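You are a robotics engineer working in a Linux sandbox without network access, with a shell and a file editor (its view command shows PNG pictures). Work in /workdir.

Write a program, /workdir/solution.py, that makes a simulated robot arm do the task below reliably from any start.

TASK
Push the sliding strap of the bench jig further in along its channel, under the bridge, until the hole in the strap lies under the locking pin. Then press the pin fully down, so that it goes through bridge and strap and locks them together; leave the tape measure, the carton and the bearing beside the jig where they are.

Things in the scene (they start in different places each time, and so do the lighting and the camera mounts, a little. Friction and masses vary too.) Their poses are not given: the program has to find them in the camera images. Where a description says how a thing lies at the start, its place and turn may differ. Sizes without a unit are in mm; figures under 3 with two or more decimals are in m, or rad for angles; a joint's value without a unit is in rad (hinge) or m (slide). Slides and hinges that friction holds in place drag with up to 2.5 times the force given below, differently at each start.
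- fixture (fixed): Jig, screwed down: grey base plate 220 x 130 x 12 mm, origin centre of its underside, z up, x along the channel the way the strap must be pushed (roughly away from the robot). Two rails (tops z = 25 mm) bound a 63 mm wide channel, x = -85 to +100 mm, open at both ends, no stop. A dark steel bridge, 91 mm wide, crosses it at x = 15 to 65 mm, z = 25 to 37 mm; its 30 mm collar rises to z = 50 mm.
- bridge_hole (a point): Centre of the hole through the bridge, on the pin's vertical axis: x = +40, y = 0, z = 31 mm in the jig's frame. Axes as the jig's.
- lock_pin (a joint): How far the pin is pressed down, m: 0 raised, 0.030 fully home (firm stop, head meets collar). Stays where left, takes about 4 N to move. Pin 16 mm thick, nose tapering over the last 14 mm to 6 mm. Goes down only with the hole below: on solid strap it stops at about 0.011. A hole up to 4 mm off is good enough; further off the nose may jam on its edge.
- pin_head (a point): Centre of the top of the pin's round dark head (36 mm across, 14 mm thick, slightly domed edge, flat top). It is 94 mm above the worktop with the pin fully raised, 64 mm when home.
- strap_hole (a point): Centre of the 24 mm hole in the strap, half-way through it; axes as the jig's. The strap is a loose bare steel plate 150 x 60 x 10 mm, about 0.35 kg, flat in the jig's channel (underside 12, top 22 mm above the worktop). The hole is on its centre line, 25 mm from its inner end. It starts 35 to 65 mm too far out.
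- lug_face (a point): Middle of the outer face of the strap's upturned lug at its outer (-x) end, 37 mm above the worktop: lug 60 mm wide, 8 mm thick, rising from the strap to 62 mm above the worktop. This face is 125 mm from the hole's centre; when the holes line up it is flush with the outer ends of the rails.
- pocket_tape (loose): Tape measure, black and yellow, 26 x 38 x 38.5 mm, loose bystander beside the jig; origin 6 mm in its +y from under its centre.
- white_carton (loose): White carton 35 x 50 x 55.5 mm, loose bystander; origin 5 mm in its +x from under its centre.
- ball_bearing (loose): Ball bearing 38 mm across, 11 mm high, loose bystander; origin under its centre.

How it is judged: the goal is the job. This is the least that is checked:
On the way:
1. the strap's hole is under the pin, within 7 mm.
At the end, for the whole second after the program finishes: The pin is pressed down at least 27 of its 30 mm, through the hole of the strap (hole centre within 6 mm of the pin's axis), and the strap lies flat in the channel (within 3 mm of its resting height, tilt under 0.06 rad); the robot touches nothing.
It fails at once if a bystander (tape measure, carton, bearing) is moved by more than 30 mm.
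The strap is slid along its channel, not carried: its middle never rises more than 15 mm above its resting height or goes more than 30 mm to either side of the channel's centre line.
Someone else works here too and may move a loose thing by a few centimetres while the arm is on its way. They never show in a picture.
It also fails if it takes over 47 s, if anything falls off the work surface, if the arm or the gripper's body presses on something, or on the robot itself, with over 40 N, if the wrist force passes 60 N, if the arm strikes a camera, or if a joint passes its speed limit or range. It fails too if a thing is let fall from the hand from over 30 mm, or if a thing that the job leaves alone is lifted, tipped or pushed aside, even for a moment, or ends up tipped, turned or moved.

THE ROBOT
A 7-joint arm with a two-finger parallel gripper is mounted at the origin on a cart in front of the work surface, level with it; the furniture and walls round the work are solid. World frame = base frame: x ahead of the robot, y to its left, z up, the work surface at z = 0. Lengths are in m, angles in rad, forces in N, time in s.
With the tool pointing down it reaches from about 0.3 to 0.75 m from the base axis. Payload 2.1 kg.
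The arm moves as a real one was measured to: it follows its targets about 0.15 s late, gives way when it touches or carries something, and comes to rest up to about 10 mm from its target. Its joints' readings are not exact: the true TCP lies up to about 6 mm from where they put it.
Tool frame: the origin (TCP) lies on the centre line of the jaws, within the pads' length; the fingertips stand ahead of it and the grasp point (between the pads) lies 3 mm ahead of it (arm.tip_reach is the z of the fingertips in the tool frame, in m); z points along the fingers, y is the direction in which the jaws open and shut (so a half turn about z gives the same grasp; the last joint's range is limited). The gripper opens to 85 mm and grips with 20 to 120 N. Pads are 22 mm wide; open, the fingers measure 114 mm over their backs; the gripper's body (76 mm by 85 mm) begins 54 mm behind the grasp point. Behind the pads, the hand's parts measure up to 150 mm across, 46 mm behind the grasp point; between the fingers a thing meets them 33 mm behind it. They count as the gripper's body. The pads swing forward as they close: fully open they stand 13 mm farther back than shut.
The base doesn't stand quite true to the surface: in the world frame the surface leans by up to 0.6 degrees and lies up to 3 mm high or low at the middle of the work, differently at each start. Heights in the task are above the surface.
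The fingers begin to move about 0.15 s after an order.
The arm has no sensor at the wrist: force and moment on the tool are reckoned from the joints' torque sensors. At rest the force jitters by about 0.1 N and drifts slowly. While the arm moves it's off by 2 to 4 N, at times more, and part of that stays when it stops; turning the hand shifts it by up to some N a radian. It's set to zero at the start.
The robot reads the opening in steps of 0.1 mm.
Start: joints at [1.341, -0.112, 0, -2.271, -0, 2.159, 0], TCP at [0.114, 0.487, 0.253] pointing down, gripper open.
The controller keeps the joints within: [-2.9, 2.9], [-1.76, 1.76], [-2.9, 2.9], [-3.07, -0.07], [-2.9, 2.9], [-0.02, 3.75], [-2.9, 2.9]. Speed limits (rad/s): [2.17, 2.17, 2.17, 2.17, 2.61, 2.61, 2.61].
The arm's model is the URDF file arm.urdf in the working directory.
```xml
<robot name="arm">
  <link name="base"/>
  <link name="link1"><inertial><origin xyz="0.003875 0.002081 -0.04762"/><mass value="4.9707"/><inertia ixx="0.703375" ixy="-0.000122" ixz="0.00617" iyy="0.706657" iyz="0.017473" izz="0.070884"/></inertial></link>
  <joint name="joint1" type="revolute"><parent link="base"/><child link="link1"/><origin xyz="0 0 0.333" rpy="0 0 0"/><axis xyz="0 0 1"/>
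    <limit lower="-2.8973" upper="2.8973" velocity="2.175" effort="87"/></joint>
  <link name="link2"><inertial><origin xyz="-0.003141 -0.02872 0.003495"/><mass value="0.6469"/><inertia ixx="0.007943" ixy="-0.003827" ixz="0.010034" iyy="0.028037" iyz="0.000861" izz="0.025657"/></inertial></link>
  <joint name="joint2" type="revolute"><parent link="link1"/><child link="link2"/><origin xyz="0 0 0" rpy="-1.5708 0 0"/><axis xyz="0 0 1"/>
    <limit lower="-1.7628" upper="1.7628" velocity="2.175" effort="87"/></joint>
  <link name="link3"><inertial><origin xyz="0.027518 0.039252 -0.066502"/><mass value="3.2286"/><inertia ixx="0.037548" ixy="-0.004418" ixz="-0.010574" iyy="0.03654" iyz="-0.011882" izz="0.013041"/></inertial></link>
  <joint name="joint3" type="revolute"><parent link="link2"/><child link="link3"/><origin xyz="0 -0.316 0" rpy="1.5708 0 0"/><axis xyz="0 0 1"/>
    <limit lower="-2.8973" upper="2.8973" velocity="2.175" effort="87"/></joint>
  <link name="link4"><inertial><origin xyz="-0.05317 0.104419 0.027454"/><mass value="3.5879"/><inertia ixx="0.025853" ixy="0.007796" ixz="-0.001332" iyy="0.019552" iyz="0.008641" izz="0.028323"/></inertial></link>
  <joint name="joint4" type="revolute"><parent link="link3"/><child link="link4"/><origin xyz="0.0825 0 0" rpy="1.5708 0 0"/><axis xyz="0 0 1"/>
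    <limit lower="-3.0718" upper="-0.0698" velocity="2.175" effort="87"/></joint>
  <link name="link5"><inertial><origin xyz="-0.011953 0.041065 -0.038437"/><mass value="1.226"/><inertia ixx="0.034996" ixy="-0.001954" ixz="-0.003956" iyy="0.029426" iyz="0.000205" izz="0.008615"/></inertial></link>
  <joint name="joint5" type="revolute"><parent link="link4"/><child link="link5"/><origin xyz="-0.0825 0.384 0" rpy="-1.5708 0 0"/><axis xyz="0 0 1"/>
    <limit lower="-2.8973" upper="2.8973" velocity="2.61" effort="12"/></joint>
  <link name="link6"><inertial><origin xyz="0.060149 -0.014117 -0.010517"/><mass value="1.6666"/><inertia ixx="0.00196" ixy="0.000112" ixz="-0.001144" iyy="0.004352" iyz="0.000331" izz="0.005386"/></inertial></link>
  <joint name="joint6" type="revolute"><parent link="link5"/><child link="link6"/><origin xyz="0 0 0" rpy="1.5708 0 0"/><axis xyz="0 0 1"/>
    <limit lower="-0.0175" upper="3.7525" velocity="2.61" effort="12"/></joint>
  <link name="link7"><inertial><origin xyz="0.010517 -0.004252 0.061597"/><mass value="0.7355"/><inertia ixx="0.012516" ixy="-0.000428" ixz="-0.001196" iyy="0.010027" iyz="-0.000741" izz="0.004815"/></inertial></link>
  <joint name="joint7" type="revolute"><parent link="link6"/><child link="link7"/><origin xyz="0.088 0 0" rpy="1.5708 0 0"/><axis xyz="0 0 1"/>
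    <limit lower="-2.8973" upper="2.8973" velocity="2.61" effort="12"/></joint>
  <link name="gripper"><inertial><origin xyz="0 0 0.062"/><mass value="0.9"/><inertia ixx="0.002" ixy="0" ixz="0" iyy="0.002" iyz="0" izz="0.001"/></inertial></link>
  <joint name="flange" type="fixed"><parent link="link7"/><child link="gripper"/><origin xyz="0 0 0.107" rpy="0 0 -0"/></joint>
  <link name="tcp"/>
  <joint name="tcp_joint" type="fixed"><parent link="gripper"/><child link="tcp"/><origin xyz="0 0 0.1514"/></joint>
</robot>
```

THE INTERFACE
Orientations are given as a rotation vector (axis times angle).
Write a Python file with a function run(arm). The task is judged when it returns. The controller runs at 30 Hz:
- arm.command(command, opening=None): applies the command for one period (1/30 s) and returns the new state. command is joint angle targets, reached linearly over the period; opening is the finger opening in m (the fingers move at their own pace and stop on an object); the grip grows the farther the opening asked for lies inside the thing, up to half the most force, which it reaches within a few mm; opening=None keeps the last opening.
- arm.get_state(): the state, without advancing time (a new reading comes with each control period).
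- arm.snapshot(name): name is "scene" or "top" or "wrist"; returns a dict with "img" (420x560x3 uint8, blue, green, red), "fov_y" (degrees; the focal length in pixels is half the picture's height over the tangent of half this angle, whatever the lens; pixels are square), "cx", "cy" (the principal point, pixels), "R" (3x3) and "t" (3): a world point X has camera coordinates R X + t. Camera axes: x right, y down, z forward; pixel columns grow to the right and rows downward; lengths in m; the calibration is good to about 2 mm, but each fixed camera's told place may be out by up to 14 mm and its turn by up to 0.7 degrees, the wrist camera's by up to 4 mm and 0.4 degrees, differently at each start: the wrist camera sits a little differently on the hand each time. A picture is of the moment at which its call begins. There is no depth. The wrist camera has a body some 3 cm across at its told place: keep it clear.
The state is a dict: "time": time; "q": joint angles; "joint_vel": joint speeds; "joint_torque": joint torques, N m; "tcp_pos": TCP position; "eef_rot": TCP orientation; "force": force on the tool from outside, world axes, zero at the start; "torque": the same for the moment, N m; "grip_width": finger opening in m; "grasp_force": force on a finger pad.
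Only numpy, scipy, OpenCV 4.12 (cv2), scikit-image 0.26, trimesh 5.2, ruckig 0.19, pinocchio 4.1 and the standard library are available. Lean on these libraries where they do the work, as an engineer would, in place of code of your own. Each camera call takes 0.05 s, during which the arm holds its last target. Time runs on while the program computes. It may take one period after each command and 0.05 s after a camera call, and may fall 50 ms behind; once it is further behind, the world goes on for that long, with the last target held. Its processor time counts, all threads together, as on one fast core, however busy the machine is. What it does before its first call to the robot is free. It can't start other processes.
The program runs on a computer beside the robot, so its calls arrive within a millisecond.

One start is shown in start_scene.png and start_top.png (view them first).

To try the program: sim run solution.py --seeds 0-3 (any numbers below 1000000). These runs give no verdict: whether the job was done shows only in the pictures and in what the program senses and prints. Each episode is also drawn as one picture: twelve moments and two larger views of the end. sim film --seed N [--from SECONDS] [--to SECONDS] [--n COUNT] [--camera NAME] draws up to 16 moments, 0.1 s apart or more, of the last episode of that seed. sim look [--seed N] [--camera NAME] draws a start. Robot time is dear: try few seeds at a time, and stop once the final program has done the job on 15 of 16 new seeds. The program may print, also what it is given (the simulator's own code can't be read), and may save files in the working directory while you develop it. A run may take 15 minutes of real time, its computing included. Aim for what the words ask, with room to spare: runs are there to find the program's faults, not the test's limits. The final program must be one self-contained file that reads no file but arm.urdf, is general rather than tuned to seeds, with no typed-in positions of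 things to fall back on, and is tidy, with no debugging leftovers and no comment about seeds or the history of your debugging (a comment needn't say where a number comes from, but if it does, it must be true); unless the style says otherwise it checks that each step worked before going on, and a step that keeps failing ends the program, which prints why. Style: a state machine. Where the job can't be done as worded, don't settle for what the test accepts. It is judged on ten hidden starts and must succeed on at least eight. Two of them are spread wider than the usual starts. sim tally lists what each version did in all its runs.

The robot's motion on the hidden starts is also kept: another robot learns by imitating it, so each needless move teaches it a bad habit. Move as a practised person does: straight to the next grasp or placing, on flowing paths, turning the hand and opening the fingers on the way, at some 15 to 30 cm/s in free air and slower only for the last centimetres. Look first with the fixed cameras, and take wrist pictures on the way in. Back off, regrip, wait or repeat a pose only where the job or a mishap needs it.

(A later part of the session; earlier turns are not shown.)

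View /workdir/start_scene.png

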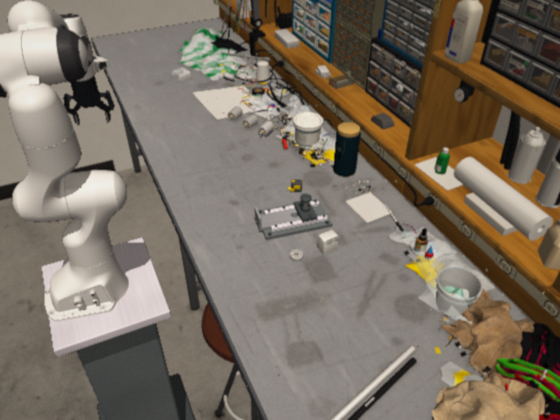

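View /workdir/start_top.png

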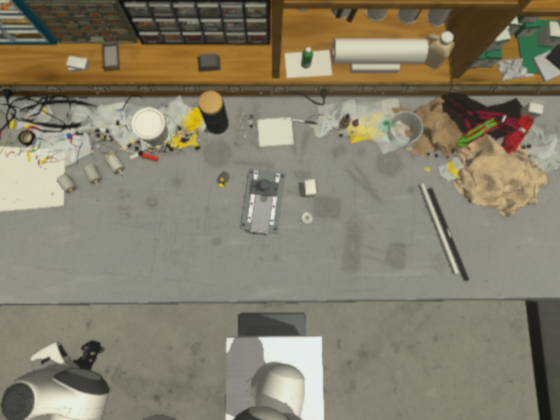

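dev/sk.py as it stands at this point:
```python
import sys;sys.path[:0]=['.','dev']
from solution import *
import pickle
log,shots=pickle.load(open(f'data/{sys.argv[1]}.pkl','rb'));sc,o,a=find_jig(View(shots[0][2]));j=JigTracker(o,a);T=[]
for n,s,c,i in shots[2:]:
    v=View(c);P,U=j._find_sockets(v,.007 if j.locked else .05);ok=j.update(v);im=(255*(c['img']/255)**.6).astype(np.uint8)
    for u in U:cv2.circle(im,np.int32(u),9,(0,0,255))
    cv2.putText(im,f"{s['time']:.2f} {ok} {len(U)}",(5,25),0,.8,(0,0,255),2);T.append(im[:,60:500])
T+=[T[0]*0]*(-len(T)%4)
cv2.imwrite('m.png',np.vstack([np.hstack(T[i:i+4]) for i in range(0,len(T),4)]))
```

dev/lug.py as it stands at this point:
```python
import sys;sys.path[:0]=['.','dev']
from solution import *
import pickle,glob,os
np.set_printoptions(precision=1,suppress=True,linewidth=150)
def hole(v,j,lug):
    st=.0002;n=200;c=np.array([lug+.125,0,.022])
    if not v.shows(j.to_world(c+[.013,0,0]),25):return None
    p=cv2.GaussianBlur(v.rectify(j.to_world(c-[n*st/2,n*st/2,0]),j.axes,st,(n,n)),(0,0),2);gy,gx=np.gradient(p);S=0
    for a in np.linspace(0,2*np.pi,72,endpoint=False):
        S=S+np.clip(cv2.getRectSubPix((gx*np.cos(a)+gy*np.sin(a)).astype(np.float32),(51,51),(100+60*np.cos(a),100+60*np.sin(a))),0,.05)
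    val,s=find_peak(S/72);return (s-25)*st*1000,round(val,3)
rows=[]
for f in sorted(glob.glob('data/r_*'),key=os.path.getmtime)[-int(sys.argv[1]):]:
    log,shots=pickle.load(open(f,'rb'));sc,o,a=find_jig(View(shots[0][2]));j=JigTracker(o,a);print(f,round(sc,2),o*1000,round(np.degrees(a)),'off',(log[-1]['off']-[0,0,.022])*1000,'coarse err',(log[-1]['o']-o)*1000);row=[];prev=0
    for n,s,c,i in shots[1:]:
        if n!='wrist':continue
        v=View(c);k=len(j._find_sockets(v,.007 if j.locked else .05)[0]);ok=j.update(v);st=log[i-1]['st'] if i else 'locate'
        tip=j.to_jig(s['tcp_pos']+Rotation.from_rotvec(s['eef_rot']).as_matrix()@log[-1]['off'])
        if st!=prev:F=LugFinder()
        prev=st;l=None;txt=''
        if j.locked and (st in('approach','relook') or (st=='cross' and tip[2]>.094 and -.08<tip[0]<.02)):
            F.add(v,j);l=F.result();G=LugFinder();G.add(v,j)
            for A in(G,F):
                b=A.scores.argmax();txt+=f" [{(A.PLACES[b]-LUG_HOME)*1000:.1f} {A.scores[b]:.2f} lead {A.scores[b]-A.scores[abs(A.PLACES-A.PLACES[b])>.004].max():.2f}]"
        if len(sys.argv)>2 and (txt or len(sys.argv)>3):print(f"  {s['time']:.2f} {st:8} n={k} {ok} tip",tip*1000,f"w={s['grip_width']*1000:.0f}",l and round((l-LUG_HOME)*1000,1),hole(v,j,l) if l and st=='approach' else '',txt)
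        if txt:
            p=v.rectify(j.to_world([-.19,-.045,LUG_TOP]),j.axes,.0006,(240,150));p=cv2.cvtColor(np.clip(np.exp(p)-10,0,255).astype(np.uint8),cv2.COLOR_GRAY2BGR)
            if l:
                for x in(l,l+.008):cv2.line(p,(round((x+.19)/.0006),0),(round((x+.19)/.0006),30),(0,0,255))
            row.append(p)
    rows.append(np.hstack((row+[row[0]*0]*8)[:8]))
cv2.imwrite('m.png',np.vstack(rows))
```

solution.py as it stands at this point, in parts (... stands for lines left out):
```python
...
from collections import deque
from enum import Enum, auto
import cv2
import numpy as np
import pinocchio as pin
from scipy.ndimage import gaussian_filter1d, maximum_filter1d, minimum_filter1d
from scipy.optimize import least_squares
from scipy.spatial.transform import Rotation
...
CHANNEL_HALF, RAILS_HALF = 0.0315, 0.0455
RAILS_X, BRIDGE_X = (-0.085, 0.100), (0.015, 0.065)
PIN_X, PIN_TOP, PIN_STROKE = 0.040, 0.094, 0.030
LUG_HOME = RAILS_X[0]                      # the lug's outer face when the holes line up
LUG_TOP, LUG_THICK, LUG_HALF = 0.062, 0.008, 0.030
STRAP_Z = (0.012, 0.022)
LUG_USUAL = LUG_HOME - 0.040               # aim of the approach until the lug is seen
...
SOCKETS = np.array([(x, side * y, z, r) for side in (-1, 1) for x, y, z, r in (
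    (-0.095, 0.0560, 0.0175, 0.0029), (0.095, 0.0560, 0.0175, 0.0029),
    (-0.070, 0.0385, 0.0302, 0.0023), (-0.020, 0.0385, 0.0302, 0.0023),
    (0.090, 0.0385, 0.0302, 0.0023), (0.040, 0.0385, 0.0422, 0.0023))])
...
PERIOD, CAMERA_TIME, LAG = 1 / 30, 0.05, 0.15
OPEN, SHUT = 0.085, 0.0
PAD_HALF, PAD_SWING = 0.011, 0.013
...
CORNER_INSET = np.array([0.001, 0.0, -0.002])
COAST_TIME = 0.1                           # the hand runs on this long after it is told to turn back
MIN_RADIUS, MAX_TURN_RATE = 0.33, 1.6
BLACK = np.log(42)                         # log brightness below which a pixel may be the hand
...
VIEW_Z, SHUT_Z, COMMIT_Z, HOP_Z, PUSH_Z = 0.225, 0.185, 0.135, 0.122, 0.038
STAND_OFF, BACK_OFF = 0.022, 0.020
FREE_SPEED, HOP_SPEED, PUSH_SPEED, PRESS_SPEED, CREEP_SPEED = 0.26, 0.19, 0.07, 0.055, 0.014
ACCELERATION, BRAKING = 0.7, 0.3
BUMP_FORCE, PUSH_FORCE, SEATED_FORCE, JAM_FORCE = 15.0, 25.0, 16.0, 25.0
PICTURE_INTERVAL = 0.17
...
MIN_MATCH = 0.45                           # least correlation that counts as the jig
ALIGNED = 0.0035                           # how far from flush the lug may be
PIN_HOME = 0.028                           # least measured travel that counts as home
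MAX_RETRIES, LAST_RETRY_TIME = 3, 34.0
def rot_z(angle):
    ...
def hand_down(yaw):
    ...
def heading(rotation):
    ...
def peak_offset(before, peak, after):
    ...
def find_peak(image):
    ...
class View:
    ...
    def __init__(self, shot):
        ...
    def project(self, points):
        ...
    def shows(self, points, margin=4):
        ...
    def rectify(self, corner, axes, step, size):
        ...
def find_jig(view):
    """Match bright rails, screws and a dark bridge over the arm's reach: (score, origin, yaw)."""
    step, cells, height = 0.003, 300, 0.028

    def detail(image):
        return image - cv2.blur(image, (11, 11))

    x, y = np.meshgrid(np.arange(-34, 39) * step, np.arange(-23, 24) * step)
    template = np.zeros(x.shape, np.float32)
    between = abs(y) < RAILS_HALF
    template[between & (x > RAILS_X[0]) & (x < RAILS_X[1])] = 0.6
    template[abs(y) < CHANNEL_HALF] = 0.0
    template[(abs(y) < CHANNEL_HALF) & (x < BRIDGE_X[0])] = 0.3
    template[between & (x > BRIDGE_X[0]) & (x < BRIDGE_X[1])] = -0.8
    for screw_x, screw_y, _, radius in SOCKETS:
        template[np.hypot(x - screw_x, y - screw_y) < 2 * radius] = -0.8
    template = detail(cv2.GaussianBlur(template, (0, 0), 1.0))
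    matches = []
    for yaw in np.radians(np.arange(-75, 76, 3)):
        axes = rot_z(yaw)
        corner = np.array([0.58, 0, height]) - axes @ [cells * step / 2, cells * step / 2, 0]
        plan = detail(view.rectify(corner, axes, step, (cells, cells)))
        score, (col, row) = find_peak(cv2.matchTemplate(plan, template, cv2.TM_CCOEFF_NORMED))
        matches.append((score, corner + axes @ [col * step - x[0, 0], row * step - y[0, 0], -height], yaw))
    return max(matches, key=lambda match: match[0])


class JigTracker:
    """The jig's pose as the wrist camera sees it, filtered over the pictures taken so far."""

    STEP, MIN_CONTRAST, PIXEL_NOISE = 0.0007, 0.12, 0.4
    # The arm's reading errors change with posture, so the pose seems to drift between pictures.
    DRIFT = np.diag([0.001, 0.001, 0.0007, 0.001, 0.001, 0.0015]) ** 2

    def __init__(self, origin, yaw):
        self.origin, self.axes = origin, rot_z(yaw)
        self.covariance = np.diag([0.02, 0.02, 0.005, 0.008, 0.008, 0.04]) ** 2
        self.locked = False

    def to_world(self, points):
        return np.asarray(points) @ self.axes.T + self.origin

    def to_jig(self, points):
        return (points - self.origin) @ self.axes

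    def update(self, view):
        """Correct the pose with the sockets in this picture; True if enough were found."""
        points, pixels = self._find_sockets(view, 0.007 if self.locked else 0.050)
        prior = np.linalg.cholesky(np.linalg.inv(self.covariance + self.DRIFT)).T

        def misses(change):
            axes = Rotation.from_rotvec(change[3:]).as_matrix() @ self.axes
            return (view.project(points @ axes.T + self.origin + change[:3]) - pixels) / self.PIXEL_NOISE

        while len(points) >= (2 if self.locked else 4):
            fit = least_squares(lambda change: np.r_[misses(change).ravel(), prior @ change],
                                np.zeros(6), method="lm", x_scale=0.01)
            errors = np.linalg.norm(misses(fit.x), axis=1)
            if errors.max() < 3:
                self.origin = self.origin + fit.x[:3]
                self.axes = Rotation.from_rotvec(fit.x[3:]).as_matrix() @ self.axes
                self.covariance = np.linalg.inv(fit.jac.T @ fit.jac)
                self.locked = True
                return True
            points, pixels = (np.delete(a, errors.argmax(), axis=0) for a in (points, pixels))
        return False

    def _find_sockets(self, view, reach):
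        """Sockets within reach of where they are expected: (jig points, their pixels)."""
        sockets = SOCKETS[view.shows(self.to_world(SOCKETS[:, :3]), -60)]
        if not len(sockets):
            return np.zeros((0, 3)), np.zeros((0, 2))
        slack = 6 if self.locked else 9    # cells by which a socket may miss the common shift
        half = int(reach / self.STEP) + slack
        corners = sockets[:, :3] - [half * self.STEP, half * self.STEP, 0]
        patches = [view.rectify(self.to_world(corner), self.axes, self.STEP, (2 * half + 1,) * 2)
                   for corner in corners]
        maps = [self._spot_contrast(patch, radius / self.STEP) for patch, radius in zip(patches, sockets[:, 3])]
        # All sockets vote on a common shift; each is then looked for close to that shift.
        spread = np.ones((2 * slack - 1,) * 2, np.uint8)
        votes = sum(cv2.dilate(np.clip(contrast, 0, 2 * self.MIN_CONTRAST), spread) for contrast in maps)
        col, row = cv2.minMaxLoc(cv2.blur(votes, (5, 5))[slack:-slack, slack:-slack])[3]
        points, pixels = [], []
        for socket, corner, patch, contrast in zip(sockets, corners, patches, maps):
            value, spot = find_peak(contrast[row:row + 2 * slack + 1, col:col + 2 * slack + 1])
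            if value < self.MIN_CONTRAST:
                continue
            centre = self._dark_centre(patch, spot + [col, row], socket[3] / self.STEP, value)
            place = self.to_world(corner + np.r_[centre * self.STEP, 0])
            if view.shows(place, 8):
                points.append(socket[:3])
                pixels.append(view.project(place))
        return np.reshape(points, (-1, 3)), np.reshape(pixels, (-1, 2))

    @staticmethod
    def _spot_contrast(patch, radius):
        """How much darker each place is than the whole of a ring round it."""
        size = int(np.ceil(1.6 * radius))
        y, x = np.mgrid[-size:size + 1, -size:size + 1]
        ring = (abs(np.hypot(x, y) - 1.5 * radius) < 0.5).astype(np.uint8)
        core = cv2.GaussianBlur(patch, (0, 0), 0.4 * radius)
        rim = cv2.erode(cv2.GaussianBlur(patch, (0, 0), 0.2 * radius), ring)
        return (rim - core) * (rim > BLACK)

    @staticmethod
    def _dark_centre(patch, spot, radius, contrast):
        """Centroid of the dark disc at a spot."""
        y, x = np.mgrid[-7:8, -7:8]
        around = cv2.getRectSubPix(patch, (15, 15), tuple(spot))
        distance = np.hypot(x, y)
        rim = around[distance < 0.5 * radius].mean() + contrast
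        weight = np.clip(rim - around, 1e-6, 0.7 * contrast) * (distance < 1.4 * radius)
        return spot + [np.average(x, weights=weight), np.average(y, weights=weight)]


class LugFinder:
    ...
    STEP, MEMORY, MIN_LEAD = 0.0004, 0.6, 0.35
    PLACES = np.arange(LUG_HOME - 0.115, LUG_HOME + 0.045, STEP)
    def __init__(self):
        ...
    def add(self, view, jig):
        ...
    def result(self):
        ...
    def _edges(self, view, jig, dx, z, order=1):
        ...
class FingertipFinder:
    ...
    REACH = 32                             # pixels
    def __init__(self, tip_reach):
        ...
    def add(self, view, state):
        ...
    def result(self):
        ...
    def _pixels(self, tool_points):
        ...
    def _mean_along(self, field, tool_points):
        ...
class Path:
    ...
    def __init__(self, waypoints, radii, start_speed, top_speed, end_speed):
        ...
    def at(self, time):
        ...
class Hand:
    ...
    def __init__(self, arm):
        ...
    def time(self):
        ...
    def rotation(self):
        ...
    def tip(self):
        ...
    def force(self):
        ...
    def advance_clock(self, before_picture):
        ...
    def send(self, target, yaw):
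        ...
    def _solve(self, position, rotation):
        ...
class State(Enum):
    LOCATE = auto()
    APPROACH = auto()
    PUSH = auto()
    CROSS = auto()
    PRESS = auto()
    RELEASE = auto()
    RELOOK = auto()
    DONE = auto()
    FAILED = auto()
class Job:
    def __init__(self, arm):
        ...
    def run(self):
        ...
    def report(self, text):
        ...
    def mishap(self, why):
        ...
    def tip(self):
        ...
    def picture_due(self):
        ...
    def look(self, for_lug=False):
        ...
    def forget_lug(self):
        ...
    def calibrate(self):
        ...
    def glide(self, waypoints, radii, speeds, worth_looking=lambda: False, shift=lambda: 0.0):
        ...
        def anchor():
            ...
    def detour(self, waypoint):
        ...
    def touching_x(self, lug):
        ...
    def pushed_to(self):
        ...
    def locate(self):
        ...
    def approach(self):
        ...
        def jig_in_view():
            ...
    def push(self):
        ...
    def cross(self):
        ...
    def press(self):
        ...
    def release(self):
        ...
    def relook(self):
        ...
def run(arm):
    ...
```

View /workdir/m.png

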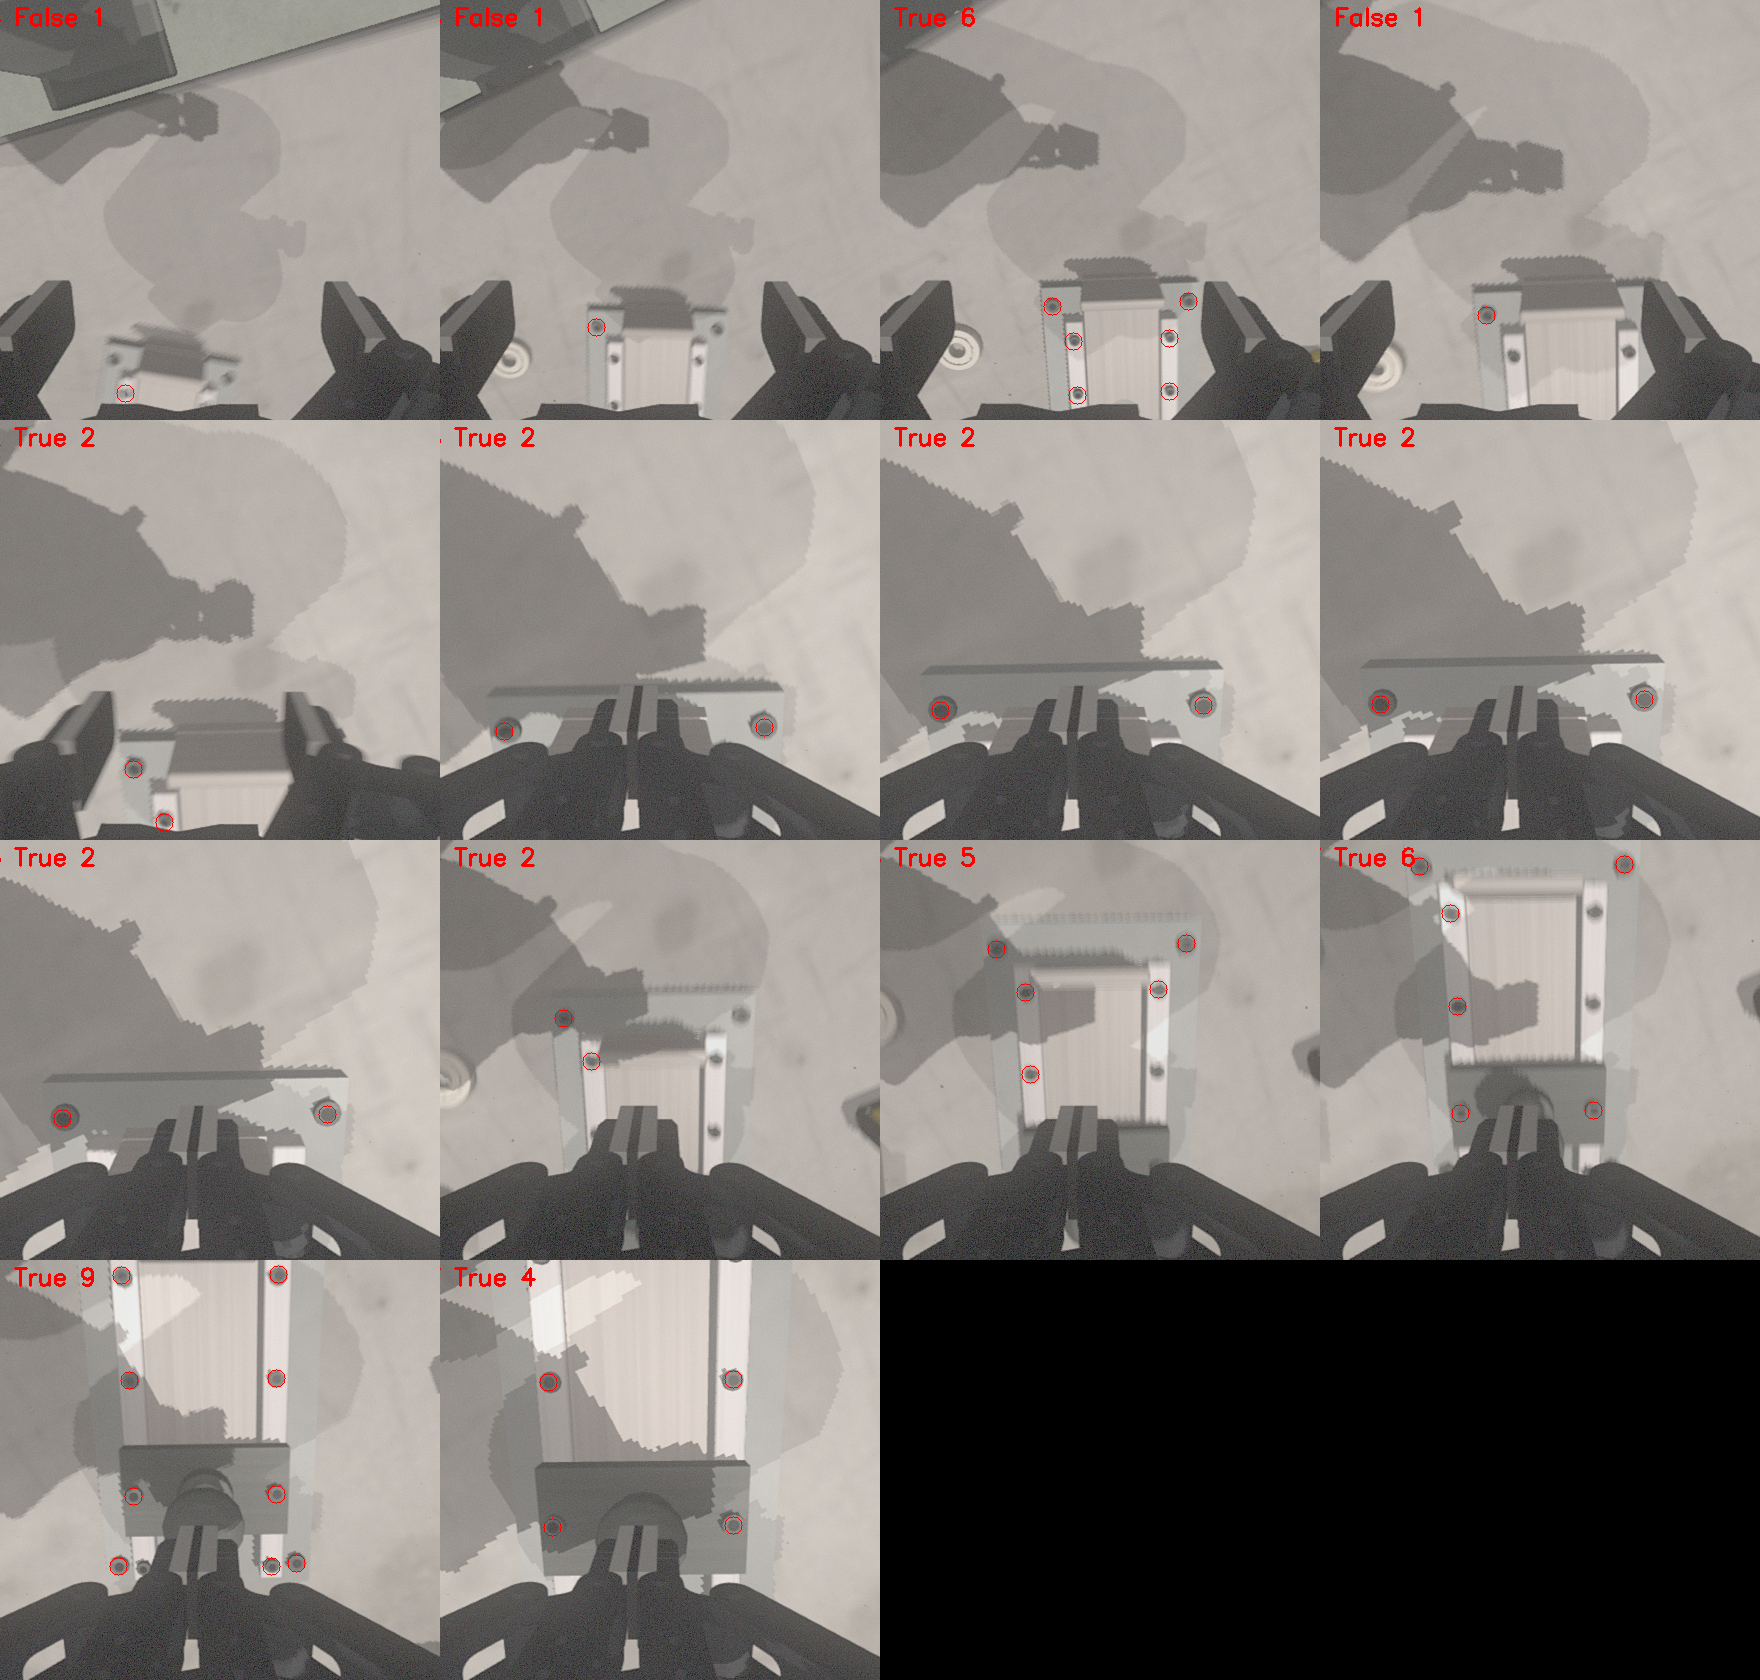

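```bash
cd /workdir; python - <<'E'
s=open('solution.py').read()
i=s.index("    def update(self, view):");j=s.index("    @staticmethod\n    def _spot_contrast")
s=s[:i]+'''    def update(self, view):
        """Correct the pose with the screws in this picture; True if enough were found."""
        screws = self._find_screws(view, 0.010 if self.locked else 0.050)
        prior = np.linalg.cholesky(np.linalg.inv(self.covariance + self.DRIFT)).T
        while len(screws) >= (2 if self.locked else 4):
            points, pixels, noise = (np.array(column) for column in zip(*screws))

            def misses(change):
                axes = Rotation.from_rotvec(change[3:]).as_matrix() @ self.axes
                return (view.project(points @ axes.T + self.origin + change[:3]) - pixels) / noise[:, None]

            fit = least_squares(lambda change: np.r_[misses(change).ravel(), prior @ change],
                                np.zeros(6), method="lm", x_scale=0.01)
            errors = np.linalg.norm(misses(fit.x), axis=1)
            if errors.max() < 3:
                self.origin = self.origin + fit.x[:3]
                self.axes = Rotation.from_rotvec(fit.x[3:]).as_matrix() @ self.axes
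                self.covariance = np.linalg.inv(fit.jac.T @ fit.jac)
                self.locked = True
                return True
            del screws[errors.argmax()]
        return False

    def _find_screws(self, view, reach):
        """Screws within reach of where they are expected, each as (jig point, pixel, pixel noise)."""
        sockets = SOCKETS[view.shows(self.to_world(SOCKETS[:, :3]), -60)]
        if not len(sockets):
            return []
        slack = 6 if self.locked else 9    # cells by which a screw may miss the common shift
        half = int(reach / self.STEP) + slack
        corners = sockets[:, :3] - [half * self.STEP, half * self.STEP, 0]
        patches = [view.rectify(self.to_world(corner), self.axes, self.STEP, (2 * half + 1,) * 2)
                   for corner in corners]
        maps = [[self._spot_contrast(patch, scale * radius / self.STEP) for scale, _ in self.SCALES]
                for patch, radius in zip(patches, sockets[:, 3])]
        # All screws vote on a common shift; each is then looked for close to that shift.
        spread = np.ones((2 * slack - 1,) * 2, np.uint8)
        votes = sum(cv2.dilate(np.clip(np.maximum(*pair), 0, 2 * self.MIN_CONTRAST), spread) for pair in maps)
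        col, row = cv2.minMaxLoc(cv2.blur(votes, (5, 5))[slack:-slack, slack:-slack])[3]
        screws = []
        for socket, corner, patch, pair in zip(sockets, corners, patches, maps):
            for (scale, noise), contrast in zip(self.SCALES, pair):
                value, spot = find_peak(contrast[row:row + 2 * slack + 1, col:col + 2 * slack + 1])
                if value > self.MIN_CONTRAST:
                    centre = self._dark_centre(patch, spot + [col, row], scale * socket[3] / self.STEP, value)
                    place = self.to_world(corner + np.r_[centre * self.STEP, 0])
                    if view.shows(place, 8):
                        screws.append((socket[:3], view.project(place), noise))
                    break
        return screws

'''+s[j:]
def rep(a,b):
    global s
    assert s.count(a)==1,a
    s=s.replace(a,b)
rep("    STEP, MIN_CONTRAST, PIXEL_NOISE = 0.0007, 0.12, 0.4\n","""    STEP, MIN_CONTRAST = 0.0007, 0.12
    # (Size in socket radii, pixel noise): the socket, or the whole head where motion blurs the socket.
    SCALES = ((1.0, 0.4), (1.8, 1.2))
""")
rep("np.mgrid[-7:8, -7:8]","np.mgrid[-11:12, -11:12]");rep("(15, 15)","x.shape")
open('solution.py','w').write(s)
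E
sed -i 's/P,U=j._find_sockets(v,.007 if j.locked else .05)/U=[x[1] for x in j._find_screws(v,.01 if j.locked else .05)]/' dev/sk.py
sed -i 's/len(j._find_sockets(v,.007 if j.locked else .05)\[0\]);ok=j.update(v)/"".join("s" if x[2]<1 else "H" for x in j._find_screws(v,.01 if j.locked else .05));t0=time.time();ok=j.update(v);k+=f" {(time.time()-t0)*1000:.0f}ms";j.locked and print(end=str((j.origin-log[min(i,len(log)-1)]["o"])*1000) if abs(j.origin-log[min(i,len(log)-1)]["o"]).max()>.001 else "")/; s/import pickle,glob,os/import pickle,glob,os,time/' dev/lug.py
python dev/lug.py 12 v a | grep -v "cross" | cut -c1-170; python dev/sk.py r_-0.03146
```

```text
data/r_+0.02835.pkl 0.72 [670.6 -43.1   0. ] -30 off [ 5.4 -1.8 -2.1] coarse err [-0.6 -3.8  6.2]
  2.15 approach n=Hs 5ms False tip [-278.3   32.2  230.2] w=85 None  
[ 0.1 -1.3 -2.2]  2.37 approach n=HHss 11ms True tip [-225.7   27.9  208.2] w=85 -39.6 None  [-39.8 1.83 lead 0.56] [-39.8 1.83 lead 0.56]
  2.58 approach n=ssss 3ms True tip [-185.5   14.4  166.2] w=85 -40.0 None  [-40.2 1.70 lead 0.43] [-39.8 2.77 lead 0.99]
  2.80 approach n=ssss 3ms True tip [-175.2    4.3  111.4] w=84 -40.0 None  [-40.2 1.72 lead 0.67] [-40.2 3.35 lead 1.31]
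  3.02 approach n= 1ms False tip [-178.1    1.4   58.8] w=54 -40.2 None  [-72.6 1.15 lead 0.10] [-40.2 2.82 lead 0.77]
  3.77 push     n=s 1ms False tip [-122.9    2.2   39.7] w=0 None  
  3.98 push     n=ss 3ms True tip [-108.     1.6   39.5] w=0 None  
  4.20 push     n=ss 3ms True tip [-99.9   1.6  38.7] w=0 None  
  7.05 press    n=ssHs 4ms True tip [39.8  1.9 65.2] w=0 None  
data/r_+0.03031.pkl 0.67 [618.5  98.4   0. ] 27 off [ 4.8  2.  -1.5] coarse err [ 20.2 -21.2   2.7]
  1.98 approach n=ssss 14ms True tip [-213.4  161.2  227.6] w=85 -55.0 (array([-0.4,  0.4]), 0.025)  [-55.0 2.02 lead 0.80] [-55.0 2.02 lead 0.80]
  2.19 approach n=ssss 5ms True tip [-197.5  101.6  222.5] w=85 -54.9 (array([-0.8, -0.1]), 0.037)  [-55.0 1.98 lead 0.78] [-55.0 3.19 lead 1.26]
  2.41 approach n=ssssss 5ms True tip [-180.8   36.3  196.7] w=85 -54.8 (array([-1.2, -0. ]), 0.039)  [-54.6 2.04 lead 0.73] [-55.0 3.92 lead 1.46]
  2.62 approach n=sHss 3ms True tip [-172.5    2.7  141.5] w=85 -54.7 None  [-54.6 2.09 lead 0.95] [-54.6 4.43 lead 1.90]
  2.84 approach n=s 1ms False tip [-173.6    0.9   77.8] w=68 -54.4 None  [-53.8 2.01 lead 0.90] [-54.2 4.14 lead 1.79]
  3.06 approach n= 1ms False tip [-171.8    1.8   41.4] w=36 -54.2 None  [-77.8 0.95 lead 0.08] [-54.2 2.91 lead 0.86]
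  3.71 push     n=s 1ms False tip [-122.4   -2.1   40. ] w=0 None  
  3.92 push     n=ss 3ms True tip [-109.6   -2.    38.9] w=0 None  
  4.14 push     n=ss 3ms True tip [-101.9   -1.8   38. ] w=0 None  
  4.36 push     n=ss 3ms True tip [-98.9  -1.5  37.5] w=0 None  
  7.14 press    n=ssss 4ms True tip [39.1  1.7 65.3] w=-0 None  
data/r_+0.01508.pkl 0.75 [588.1 -25.1   0. ] 6 off [ 2.7 -0.8 -3.2] coarse err [5.1 8.4 1.6]
  0.05 locate   n= 0ms False tip [-418.1  561.1  234.3] w=85 None  
  2.10 approach n=sH 7ms False tip [-233.2  149.9  233.3] w=85 None  
  2.32 approach n=sHsss 12ms True tip [-216.4   90.7  228.3] w=85 None   [-62.6 1.32 lead 0.10] [-62.6 1.32 lead 0.10]
[-1.4  0.5 -0. ]  2.53 approach n=HHHHHH 5ms True tip [-188.2   43.1  212.8] w=85 -61.3 (array([ 0.3, -0.9]), 0.029)  [-61.0 1.26 lead 0.24] [-61.4 1.97 lead 0.40]
  2.75 approach n=ssssss 4ms True tip [-167.7   10.6  174.3] w=85 -61.4 (array([-0.6, -0. ]), 0.03)  [-61.4 1.52 lead 0.51] [-61.4 2.70 lead 0.76]
  2.97 approach n=sHs 3ms True tip [-171.5   -2.4  115.1] w=73 -61.4 None  [-61.4 1.54 lead 0.59] [-61.4 3.15 lead 1.06]
[ 0.7  1.4 -1.8]  4.25 push     n=ss 3ms True tip [-116.3   -2.4   40.2] w=0 None  
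  4.47 push     n=HH 3ms True tip [-105.    -1.1   40.3] w=0 None  
  4.68 push     n=ss 3ms True tip [-100.7   -0.9   39.4] w=0 None  
  8.10 press    n=ssss 4ms True tip [38.5  1.5 65.9] w=-0 None  
data/r_+0.03475.pkl 0.65 [ 683.9 -101.4   -0. ] -24 off [ 5.8 -1.2 -1.1] coarse err [-5.3 -8.5  0.7]
  0.05 locate   n= 0ms False tip [-762.2  310.5  232.3] w=85 None  
  2.47 approach n=ssss 7ms True tip [-272.3   70.4  225.2] w=85 None   [-46.2 1.62 lead 0.29] [-46.2 1.62 lead 0.29]
  2.68 approach n=sssss 4ms True tip [-221.    46.   219.9] w=85 -48.1 None  [-48.2 1.72 lead 0.18] [-48.2 2.58 lead 0.51]
  2.90 approach n=ssssss 4ms True tip [-177.6   17.9  194.2] w=85 -47.8 None  [-47.4 1.68 lead 0.41] [-47.8 3.17 lead 0.90]
  3.12 approach n=sssss 3ms True tip [-160.     3.7  142.7] w=85 -46.5 None  [-46.6 1.79 lead 0.63] [-46.6 3.66 lead 1.20]
  3.33 approach n=H 1ms False tip [-164.3    3.    89.6] w=59 -46.5 None  [-46.6 1.73 lead 0.48] [-46.6 3.92 lead 1.26]
  4.32 push     n=ss 3ms True tip [-113.9    0.3   40.3] w=0 None  
  4.53 push     n=ss 3ms True tip [-103.2    0.1   38.2] w=0 None  
  4.75 push     n=ss 3ms True tip [-98.8   0.7  37.3] w=0 None  
  8.12 press    n=ssss 4ms True tip [40.2  1.  66. ] w=0 None  
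data/r_-0.00349.pkl 0.71 [621.5 219.4   0. ] -15 off [ 3.1  0.4 -2.5] coarse err [ 3.5 -4.7  6.2]
  0.10 locate   n= 0ms False tip [-559.1  129.5  233.6] w=85 None  
  1.58 approach n=sHss 8ms False tip [-273.4   25.6  233.9] w=85 None  
  1.80 approach n=sHsH 9ms True tip [-229.6    9.6  214.6] w=85 None   [-55.8 1.47 lead 0.10] [-55.8 1.47 lead 0.10]
  2.02 approach n=sssss 4ms True tip [-184.4    0.8  178.6] w=85 -55.8 None  [-55.8 1.74 lead 0.44] [-55.8 2.62 lead 0.55]
  2.23 approach n=sHsH 3ms True tip [-163.1   -1.2  128.8] w=84 -55.6 None  [-55.4 1.68 lead 0.47] [-55.4 3.16 lead 1.08]
  2.45 approach n=H 1ms False tip [-169.2    3.5   79.9] w=54 -55.9 None  [-56.2 1.65 lead 0.58] [-55.8 3.48 lead 1.26]
  3.50 push     n=ss 3ms True tip [-113.8    3.1   40.4] w=0 None  
  3.72 push     n=ss 3ms True tip [-101.8    3.    39. ] w=0 None  
  7.27 press    n=ssss 4ms True tip [39.4  0.7 66.1] w=-0 None  
data/r_-0.01260.pkl 0.68 [621.3  10.7   0. ] -6 off [ 3.2 -1.8 -4.5] coarse err [5.8 1.4 6.6]
  0.10 locate   n= 0ms False tip [-555.9  423.4  235.6] w=85 None  
  1.98 approach n=sH 6ms False tip [-280.6  119.8  234.2] w=85 None  
  2.20 approach n=Hss 7ms False tip [-244.7   80.   236.1] w=85 None  
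  2.42 approach n=ssHsss 12ms True tip [-212.9   37.4  213.9] w=85 -34.5 None  [-34.6 2.07 lead 0.87] [-34.6 2.07 lead 0.87]
  2.63 approach n=sHHsss 4ms True tip [-179.7    7.4  177.9] w=85 -34.4 None  [-34.2 2.15 lead 0.87] [-34.6 3.35 lead 1.58]
  2.85 approach n=sss 3ms True tip [-161.9   -3.6  124.1] w=73 -34.5 None  [-34.6 2.06 lead 0.93] [-34.6 4.07 lead 1.92]
  3.77 push     n=ss 3ms True tip [-114.4    0.2   41.1] w=0 None  
  3.98 push     n=ss 3ms True tip [-102.9    0.4   39.5] w=0 None  
  4.20 push     n=ss 3ms True tip [-98.8   0.9  37.5] w=0 None  
  7.55 press    n=ssss 4ms True tip [39.1  0.9 66.5] w=0 None  
data/r_+0.02484.pkl 0.78 [532.3 132.9   0. ] -12 off [-1.  -1.7  2.1] coarse err [4.4 1.7 0.3]
  0.11 locate   n= 0ms False tip [-484.6  257.7  229. ] w=85 None  
  1.43 approach n=sss 8ms False tip [-282.3   95.4  225.5] w=85 None  
  1.64 approach n=Hss 8ms False tip [-239.2   59.7  224.2] w=85 None  
  1.86 approach n=ssss 11ms True tip [-209.9   19.   211.1] w=85 -63.1 (array([3.3, 2.8]), 0.017)  [-63.0 1.92 lead 0.47] [-63.0 1.92 lead 0.47]
[-0.1  0.2 -1.1]  2.08 approach n=sHHH 4ms True tip [-184.1   -1.9  170.9] w=85 -62.7 None  [-62.6 1.99 lead 0.52] [-62.6 3.04 lead 0.89]
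[-0.1  0.2 -1.1]  2.29 approach n=s 1ms False tip [-180.6   -5.   115.1] w=73 -63.3 None  [-63.4 2.13 lead 0.69] [-63.4 3.70 lead 1.19]
  3.74 push     n=ss 3ms True tip [-104.8    0.2   40. ] w=0 None  
  3.96 push     n=ss 3ms True tip [-94.6  -0.   38.9] w=0 None  
  4.17 push     n=ss 2ms True tip [-92.5   0.7  37.5] w=0 None  
  4.39 push     n=ss 4ms True tip [-89.8   0.7  37.5] w=0 None  
  5.67 cr       n=sssss 4ms True tip [-72.5  -1.6 135. ] w=0 None  
  5.89 cr       n=ssssss 4ms True tip [-27.7  -1.6 127.1] w=0 None  
  6.11 cr       n=Hsssss 4ms True tip [ 14.7   0.9 121.3] w=0 None  
  6.76 relook   n=HHssssss 4ms True tip [ 32.1   6.5 148.1] w=56 8.5   [8.6 1.54 lead 0.56] [8.6 1.54 lead 0.56]
  6.97 relook   n=ssssssssssss 4ms True tip [-18.9   6.4 168.5] w=84 8.8   [9.0 1.21 lead 0.39] [9.0 2.01 lead 0.80]
  7.19 relook   n=ssssssss 5ms True tip [-76.5   2.3 180.3] w=85 8.9   [9.0 2.11 lead 0.76] [9.0 3.31 lead 1.44]
  7.41 relook   n=ssssss 4ms True tip [-115.4   -2.6  191.7] w=85 9.1   [9.4 2.20 lead 0.70] [9.0 4.14 lead 1.79]
  7.62 relook   n=ssHssH 4ms True tip [-138.5   -3.5  198. ] w=85 9.3   [9.4 2.23 lead 0.98] [9.4 4.59 lead 2.18]
  7.74 relook   n=ssHssH 5ms True tip [-144.8   -3.3  199.5] w=85 9.4   [9.4 2.22 lead 0.82] [9.4 4.97 lead 2.53]
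  7.79 relook   n=ssHssH 5ms True tip [-146.4   -3.2  199.9] w=85 9.4   [9.4 2.23 lead 0.90] [9.4 5.22 lead 2.60]
  8.01 approach n=ssHssH 4ms True tip [-147.6   -3.4  200.4] w=85 9.4 None  [9.4 2.25 lead 0.93] [9.4 2.25 lead 0.93]
  8.22 approach n=ssssss 4ms True tip [-129.5   -4.3  204.6] w=85 9.3 (array([ 0.3, -2.6]), 0.026)  [9.4 2.17 lead 0.82] [9.4 3.52 lead 1.51]
  8.44 approach n=sssssssss 5ms True tip [-86.8  -6.1 189.9] w=85 9.2 (array([-2.5,  1. ]), 0.021)  [9.0 2.29 lead 0.93] [9.0 4.30 lead 2.09]
  8.66 approach n=ssssssss 4ms True tip [-54.3  -3.2 149.6] w=85 9.0 (array([-2.8, -0.3]), 0.02)  [9.0 2.01 lead 0.55] [9.0 4.59 lead 2.01]
  8.88 approach n=ssssss 4ms True tip [-39.1  -2.1 103.7] w=59 9.0 (array([-1.7,  0.7]), 0.016)  [9.0 1.86 lead 0.20] [9.0 4.61 lead 1.42]
  9.53 push     n=sss 3ms True tip [-45.8   0.2  33.6] w=0 None  
  9.74 push     n=ssss 3ms True tip [-58.1   0.9  32.5] w=0 None  
  10.79 cr       n=ssssss 4ms True tip [-34.6   7.5 101.7] w=0 None  
  11.01 cr       n=sssssss 4ms True tip [-17.    2.2 131. ] w=0 None  
  11.22 cr       n=sHsssss 4ms True tip [ 15.3  -2.6 130.3] w=0 None  
  12.68 press    n=ssss 3ms True tip [35.9 -1.3 64. ] w=0 None  
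data/r_+0.02905.pkl 0.76 [546.6   6.6  -0. ] -24 off [ 1.1 -0.7  3.5] coarse err [16.2 -7.4  1.9]
  0.10 locate   n= 0ms False tip [-591.5  263.2  227.6] w=85 None  
  1.82 approach n=H 6ms False tip [-279.5   71.8  224. ] w=85 None  
  2.03 approach n=ss 6ms False tip [-237.6   36.7  223.1] w=85 None  
  2.25 approach n=ssss 9ms True tip [-217.8   11.8  199.8] w=85 -46.2 None  [-46.2 1.90 lead 0.66] [-46.2 1.90 lead 0.66]
  2.47 approach n=ssss 3ms True tip [-187.    -1.3  153.1] w=85 -46.2 None  [-46.2 1.95 lead 0.70] [-46.2 3.09 lead 1.29]
  2.68 approach n=s 1ms False tip [-173.1   -3.6  101.8] w=63 -47.3 None  [-47.4 1.91 lead 0.82] [-47.4 3.43 lead 1.33]
  3.53 push     n=s 1ms False tip [-127.     1.6   39.2] w=0 None  
  3.75 push     n=s 1ms False tip [-117.4    1.6   38.6] w=0 None  
  3.97 push     n=ss 3ms True tip [-112.9    1.    39.2] w=0 None  
  5.15 cr       n=ssssss 3ms True tip [-72.   -1.1 134.6] w=0 None  
  5.37 cr       n=ssssss 4ms True tip [-30.3  -0.9 127.9] w=0 None  
  5.58 cr       n=ssssHsss 4ms True tip [ 12.8   1.1 122. ] w=0 None  
  5.80 cr       n=sssssssss 4ms True tip [ 36.5   0.5 110.5] w=0 None  
  6.58 press    n=ssss 4ms True tip [37.5 -0.2 82.2] w=0 None  
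  7.73 relook   n=sssssssssss 4ms True tip [-47.4   3.5 169.8] w=56 None   [-12.6 1.29 lead 0.16] [-12.6 1.29 lead 0.16]
  7.95 relook   n=ssssHsss 4ms True tip [-97.3  -0.7 185.2] w=84 -12.0   [-11.8 2.09 lead 0.90] [-11.8 2.72 lead 0.88]
  8.17 relook   n=ssssss 4ms True tip [-128.1   -4.1  194.3] w=85 -11.9   [-11.8 2.14 lead 0.75] [-11.8 3.78 lead 1.64]
  8.38 relook   n=sHHssH 4ms True tip [-144.1   -3.8  198.5] w=85 -11.8   [-11.4 2.08 lead 0.75] [-11.8 4.25 lead 1.71]
  8.43 relook   n=ssssss 4ms True tip [-145.7   -3.4  198.6] w=85 -11.7   [-11.8 2.08 lead 0.73] [-11.8 4.63 lead 1.79]
  8.48 relook   n=sHHssH 4ms True tip [-146.8   -3.2  199.5] w=85 -11.6   [-11.4 2.08 lead 0.70] [-11.4 4.77 lead 1.72]
  8.70 approach n=ssssss 4ms True tip [-147.3   -3.1  199.3] w=85 -11.7 (array([-1.3,  3. ]), 0.016)  [-11.8 2.02 lead 0.63] [-11.8 2.02 lead 0.63]
  8.92 approach n=ssHsss 4ms True tip [-146.6   -6.2  181.2] w=85 -11.6 None  [-11.4 2.05 lead 0.64] [-11.4 3.25 lead 1.00]
  9.13 approach n=ssss 3ms True tip [-140.8   -7.4  123.4] w=84 -11.5 None  [-11.4 2.03 lead 0.64] [-11.4 3.98 lead 1.41]
  9.35 approach n=ss 3ms False tip [-135.9   -4.6   73.6] w=54 -12.1 None  [-12.2 2.06 lead 0.84] [-12.2 4.31 lead 1.94]
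  9.80 push     n=ss 3ms True tip [-111.9   -0.4   41.3] w=0 None  
  10.02 push     n=ss 3ms True tip [-102.3    0.4   40.5] w=-0 None  
[ 0.1 -0.5 -1.2]  10.23 push     n=sH 3ms True tip [-101.2    1.4   40.6] w=-0 None  
  11.55 cr       n=ssssss 4ms True tip [-75.2   0.  135.8] w=0 None  
  11.77 cr       n=ssssss 4ms True tip [-31.8  -1.  128.5] w=0 None  
  11.98 cr       n=ssssssss 4ms True tip [ 11.7   1.5 122.1] w=0 None  
  12.20 cr       n=sssssssss 4ms True tip [ 35.9   1.2 111.1] w=0 None  
  13.45 press    n=ssss 4ms True tip [34.8 -1.1 63.9] w=0 None  
data/r_+0.05551.pkl 0.67 [612.2  43.5   0. ] -12 off [ 0.2 -0.1  3.8] coarse err [-10.8 -12.4  -3.2]
  0.10 locate   n= 0ms False tip [-579.7  329.7  227.3] w=85 None  
  1.92 approach n=s 5ms False tip [-279.7   82.3  225.9] w=85 None  
  2.13 approach n=ssss 9ms True tip [-231.6   64.4  226.3] w=85 -43.9 None  [-43.8 1.88 lead 0.64] [-43.8 1.88 lead 0.64]
  2.35 approach n=HHHH 4ms True tip [-189.1   34.4  203.9] w=85 -43.5 None  [-43.0 1.84 lead 0.63] [-43.4 2.73 lead 1.07]
  2.57 approach n=ssss 3ms True tip [-165.5    8.8  156.6] w=85 -43.8 None  [-43.8 1.90 lead 0.76] [-43.8 3.52 lead 1.41]
  2.78 approach n=ss 3ms True tip [-160.5    0.7  106.7] w=63 -43.9 None  [-43.8 1.90 lead 0.85] [-43.8 4.01 lead 1.73]
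  3.80 push     n=ss 3ms True tip [-113.3    1.2   41.1] w=0 None  
  4.02 push     n=sH 3ms True tip [-103.9    1.6   39.1] w=0 None  
  4.23 push     n=sH 3ms True tip [-101.5    2.    38.2] w=0 None  
[ 0.1  0.2 -1.3]  4.45 push     n=sH 3ms True tip [-99.1   1.7  38.3] w=0 None  
  7.63 press    n=ssss 4ms True tip [39.1  0.6 64.3] w=0 None  
data/r_-0.01271.pkl 0.72 [586.1  36.2   0. ] 6 off [ 3.7 -0.9 -0.9] coarse err [7.5 1.  1.4]
  0.11 locate   n= 0ms False tip [-422.3  500.8  232. ] w=85 None  
  1.99 approach n=sss 9ms False tip [-234.6  136.2  229.2] w=85 None  
  2.21 approach n=sssss 12ms True tip [-220.7   84.5  227.5] w=85 -55.7 None  [-55.8 1.65 lead 0.38] [-55.8 1.65 lead 0.38]
  2.42 approach n=sHHsss 4ms True tip [-193.5   38.9  213.9] w=85 -55.6 (array([-0.6, -0.1]), 0.035)  [-55.4 1.84 lead 0.42] [-55.4 2.82 lead 0.71]
  2.64 approach n=sHssss 4ms True tip [-176.     8.1  172.9] w=85 -55.6 None  [-55.4 2.02 lead 0.51] [-55.4 3.71 lead 1.10]
  2.86 approach n=sss 3ms True tip [-173.1   -2.8  116.9] w=73 -55.5 None  [-55.4 2.07 lead 0.91] [-55.4 4.29 lead 1.69]
  4.04 push     n=ss 3ms True tip [-115.9   -1.4   39.8] w=0 None  
  4.26 push     n=ss 3ms True tip [-105.8   -0.9   38.1] w=0 None  
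  4.47 push     n=ss 3ms True tip [-102.1   -0.5   37.2] w=0 None  
  4.69 push     n=ss 3ms True tip [-99.8  -0.5  37.2] w=0 None  
  8.01 press    n=ssss 4ms True tip [39.1  2.9 64.1] w=-0 None  
data/r_+0.02171.pkl 0.78 [ 578.4 -126.6    0. ] 21 off [ 3.5 -2.4  0.7] coarse err [  4.4 -27.   -0.3]
  0.12 locate   n= 0ms False tip [-214.1  743.   230.4] w=85 None  
  2.77 approach n=ssss 12ms True tip [-151.7  167.6  227.1] w=85 -38.8 (array([ 0.9, -2.4]), 0.019)  [-38.6 2.07 lead 0.99] [-38.6 2.07 lead 0.99]
  2.98 approach n=sssssss 4ms True tip [-149.3  108.3  222.6] w=85 -38.8 (array([-1. ,  0.1]), 0.037)  [-38.6 2.16 lead 1.02] [-38.6 3.40 lead 1.73]
  3.20 approach n=ssssss 4ms True tip [-152.    43.9  200.6] w=85 -38.7 (array([-1.2,  0.3]), 0.034)  [-38.6 2.17 lead 1.03] [-38.6 4.21 lead 2.28]
  3.42 approach n=sHssHs 3ms True tip [-153.8    8.1  148.9] w=85 -38.6 None  [-38.6 2.03 lead 0.78] [-38.6 4.56 lead 2.26]
  3.63 approach n=ss 3ms True tip [-156.9   -2.5   95.1] w=59 -38.6 None  [-38.6 1.95 lead 0.70] [-38.6 4.68 lead 2.10]
  4.52 push     n=ss 3ms True tip [-116.3   -2.7   41.4] w=0 None  
  4.73 push     n=ss 3ms True tip [-105.6   -2.1   39.4] w=0 None  
  4.95 push     n=ss 3ms True tip [-102.1   -2.3   37.8] w=0 None  
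  5.17 push     n=ss 3ms True tip [-98.8  -1.7  37.8] w=0 None  
  8.25 press    n=ssss 4ms True tip [38.1  1.8 64. ] w=-0 None  
data/r_-0.03146.pkl 0.65 [590.6  95.    0. ] -27 off [ 4.4 -0.3  0.1] coarse err [13.7 16.2  1.4]
  0.11 locate   n= 0ms False tip [-603.9  136.4  231. ] w=85 None  
  1.76 approach n=HsH 6ms False tip [-270.9   24.6  229.6] w=85 None  
[21.1 17.5 -0. ]  1.98 approach n=sHHH 9ms True tip [-231.    -6.6  222. ] w=85 None   [-35.4 1.58 lead 0.25] [-35.4 1.58 lead 0.25]
  2.19 approach n=ssssss 4ms True tip [-186.7  -19.   185. ] w=85 -35.1 None  [-35.0 2.15 lead 0.76] [-35.0 3.08 lead 1.16]
[-2.2  2.4 -1.3]  2.41 approach n=HHH 3ms True tip [-164.2  -21.8  131.6] w=85 -34.7 None  [-34.2 2.06 lead 0.76] [-34.6 3.53 lead 1.40]
  2.62 approach n=ss 3ms True tip [-161.5  -11.5   84. ] w=59 -34.8 None  [-35.0 2.15 lead 0.75] [-35.0 4.22 lead 1.65]
  3.38 push     n=ss 3ms True tip [-114.1    3.6   37.1] w=0 None  
  3.59 push     n=ss 3ms True tip [-104.3    4.4   37.1] w=0 None  
  3.81 push     n=ss 3ms True tip [-101.4    4.1   37.2] w=0 None  
  4.03 push     n=ss 3ms True tip [-98.9   2.7  37.2] w=0 None  
  7.17 press    n=ssss 4ms True tip [40.  -0.2 64.1] w=0 None
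```

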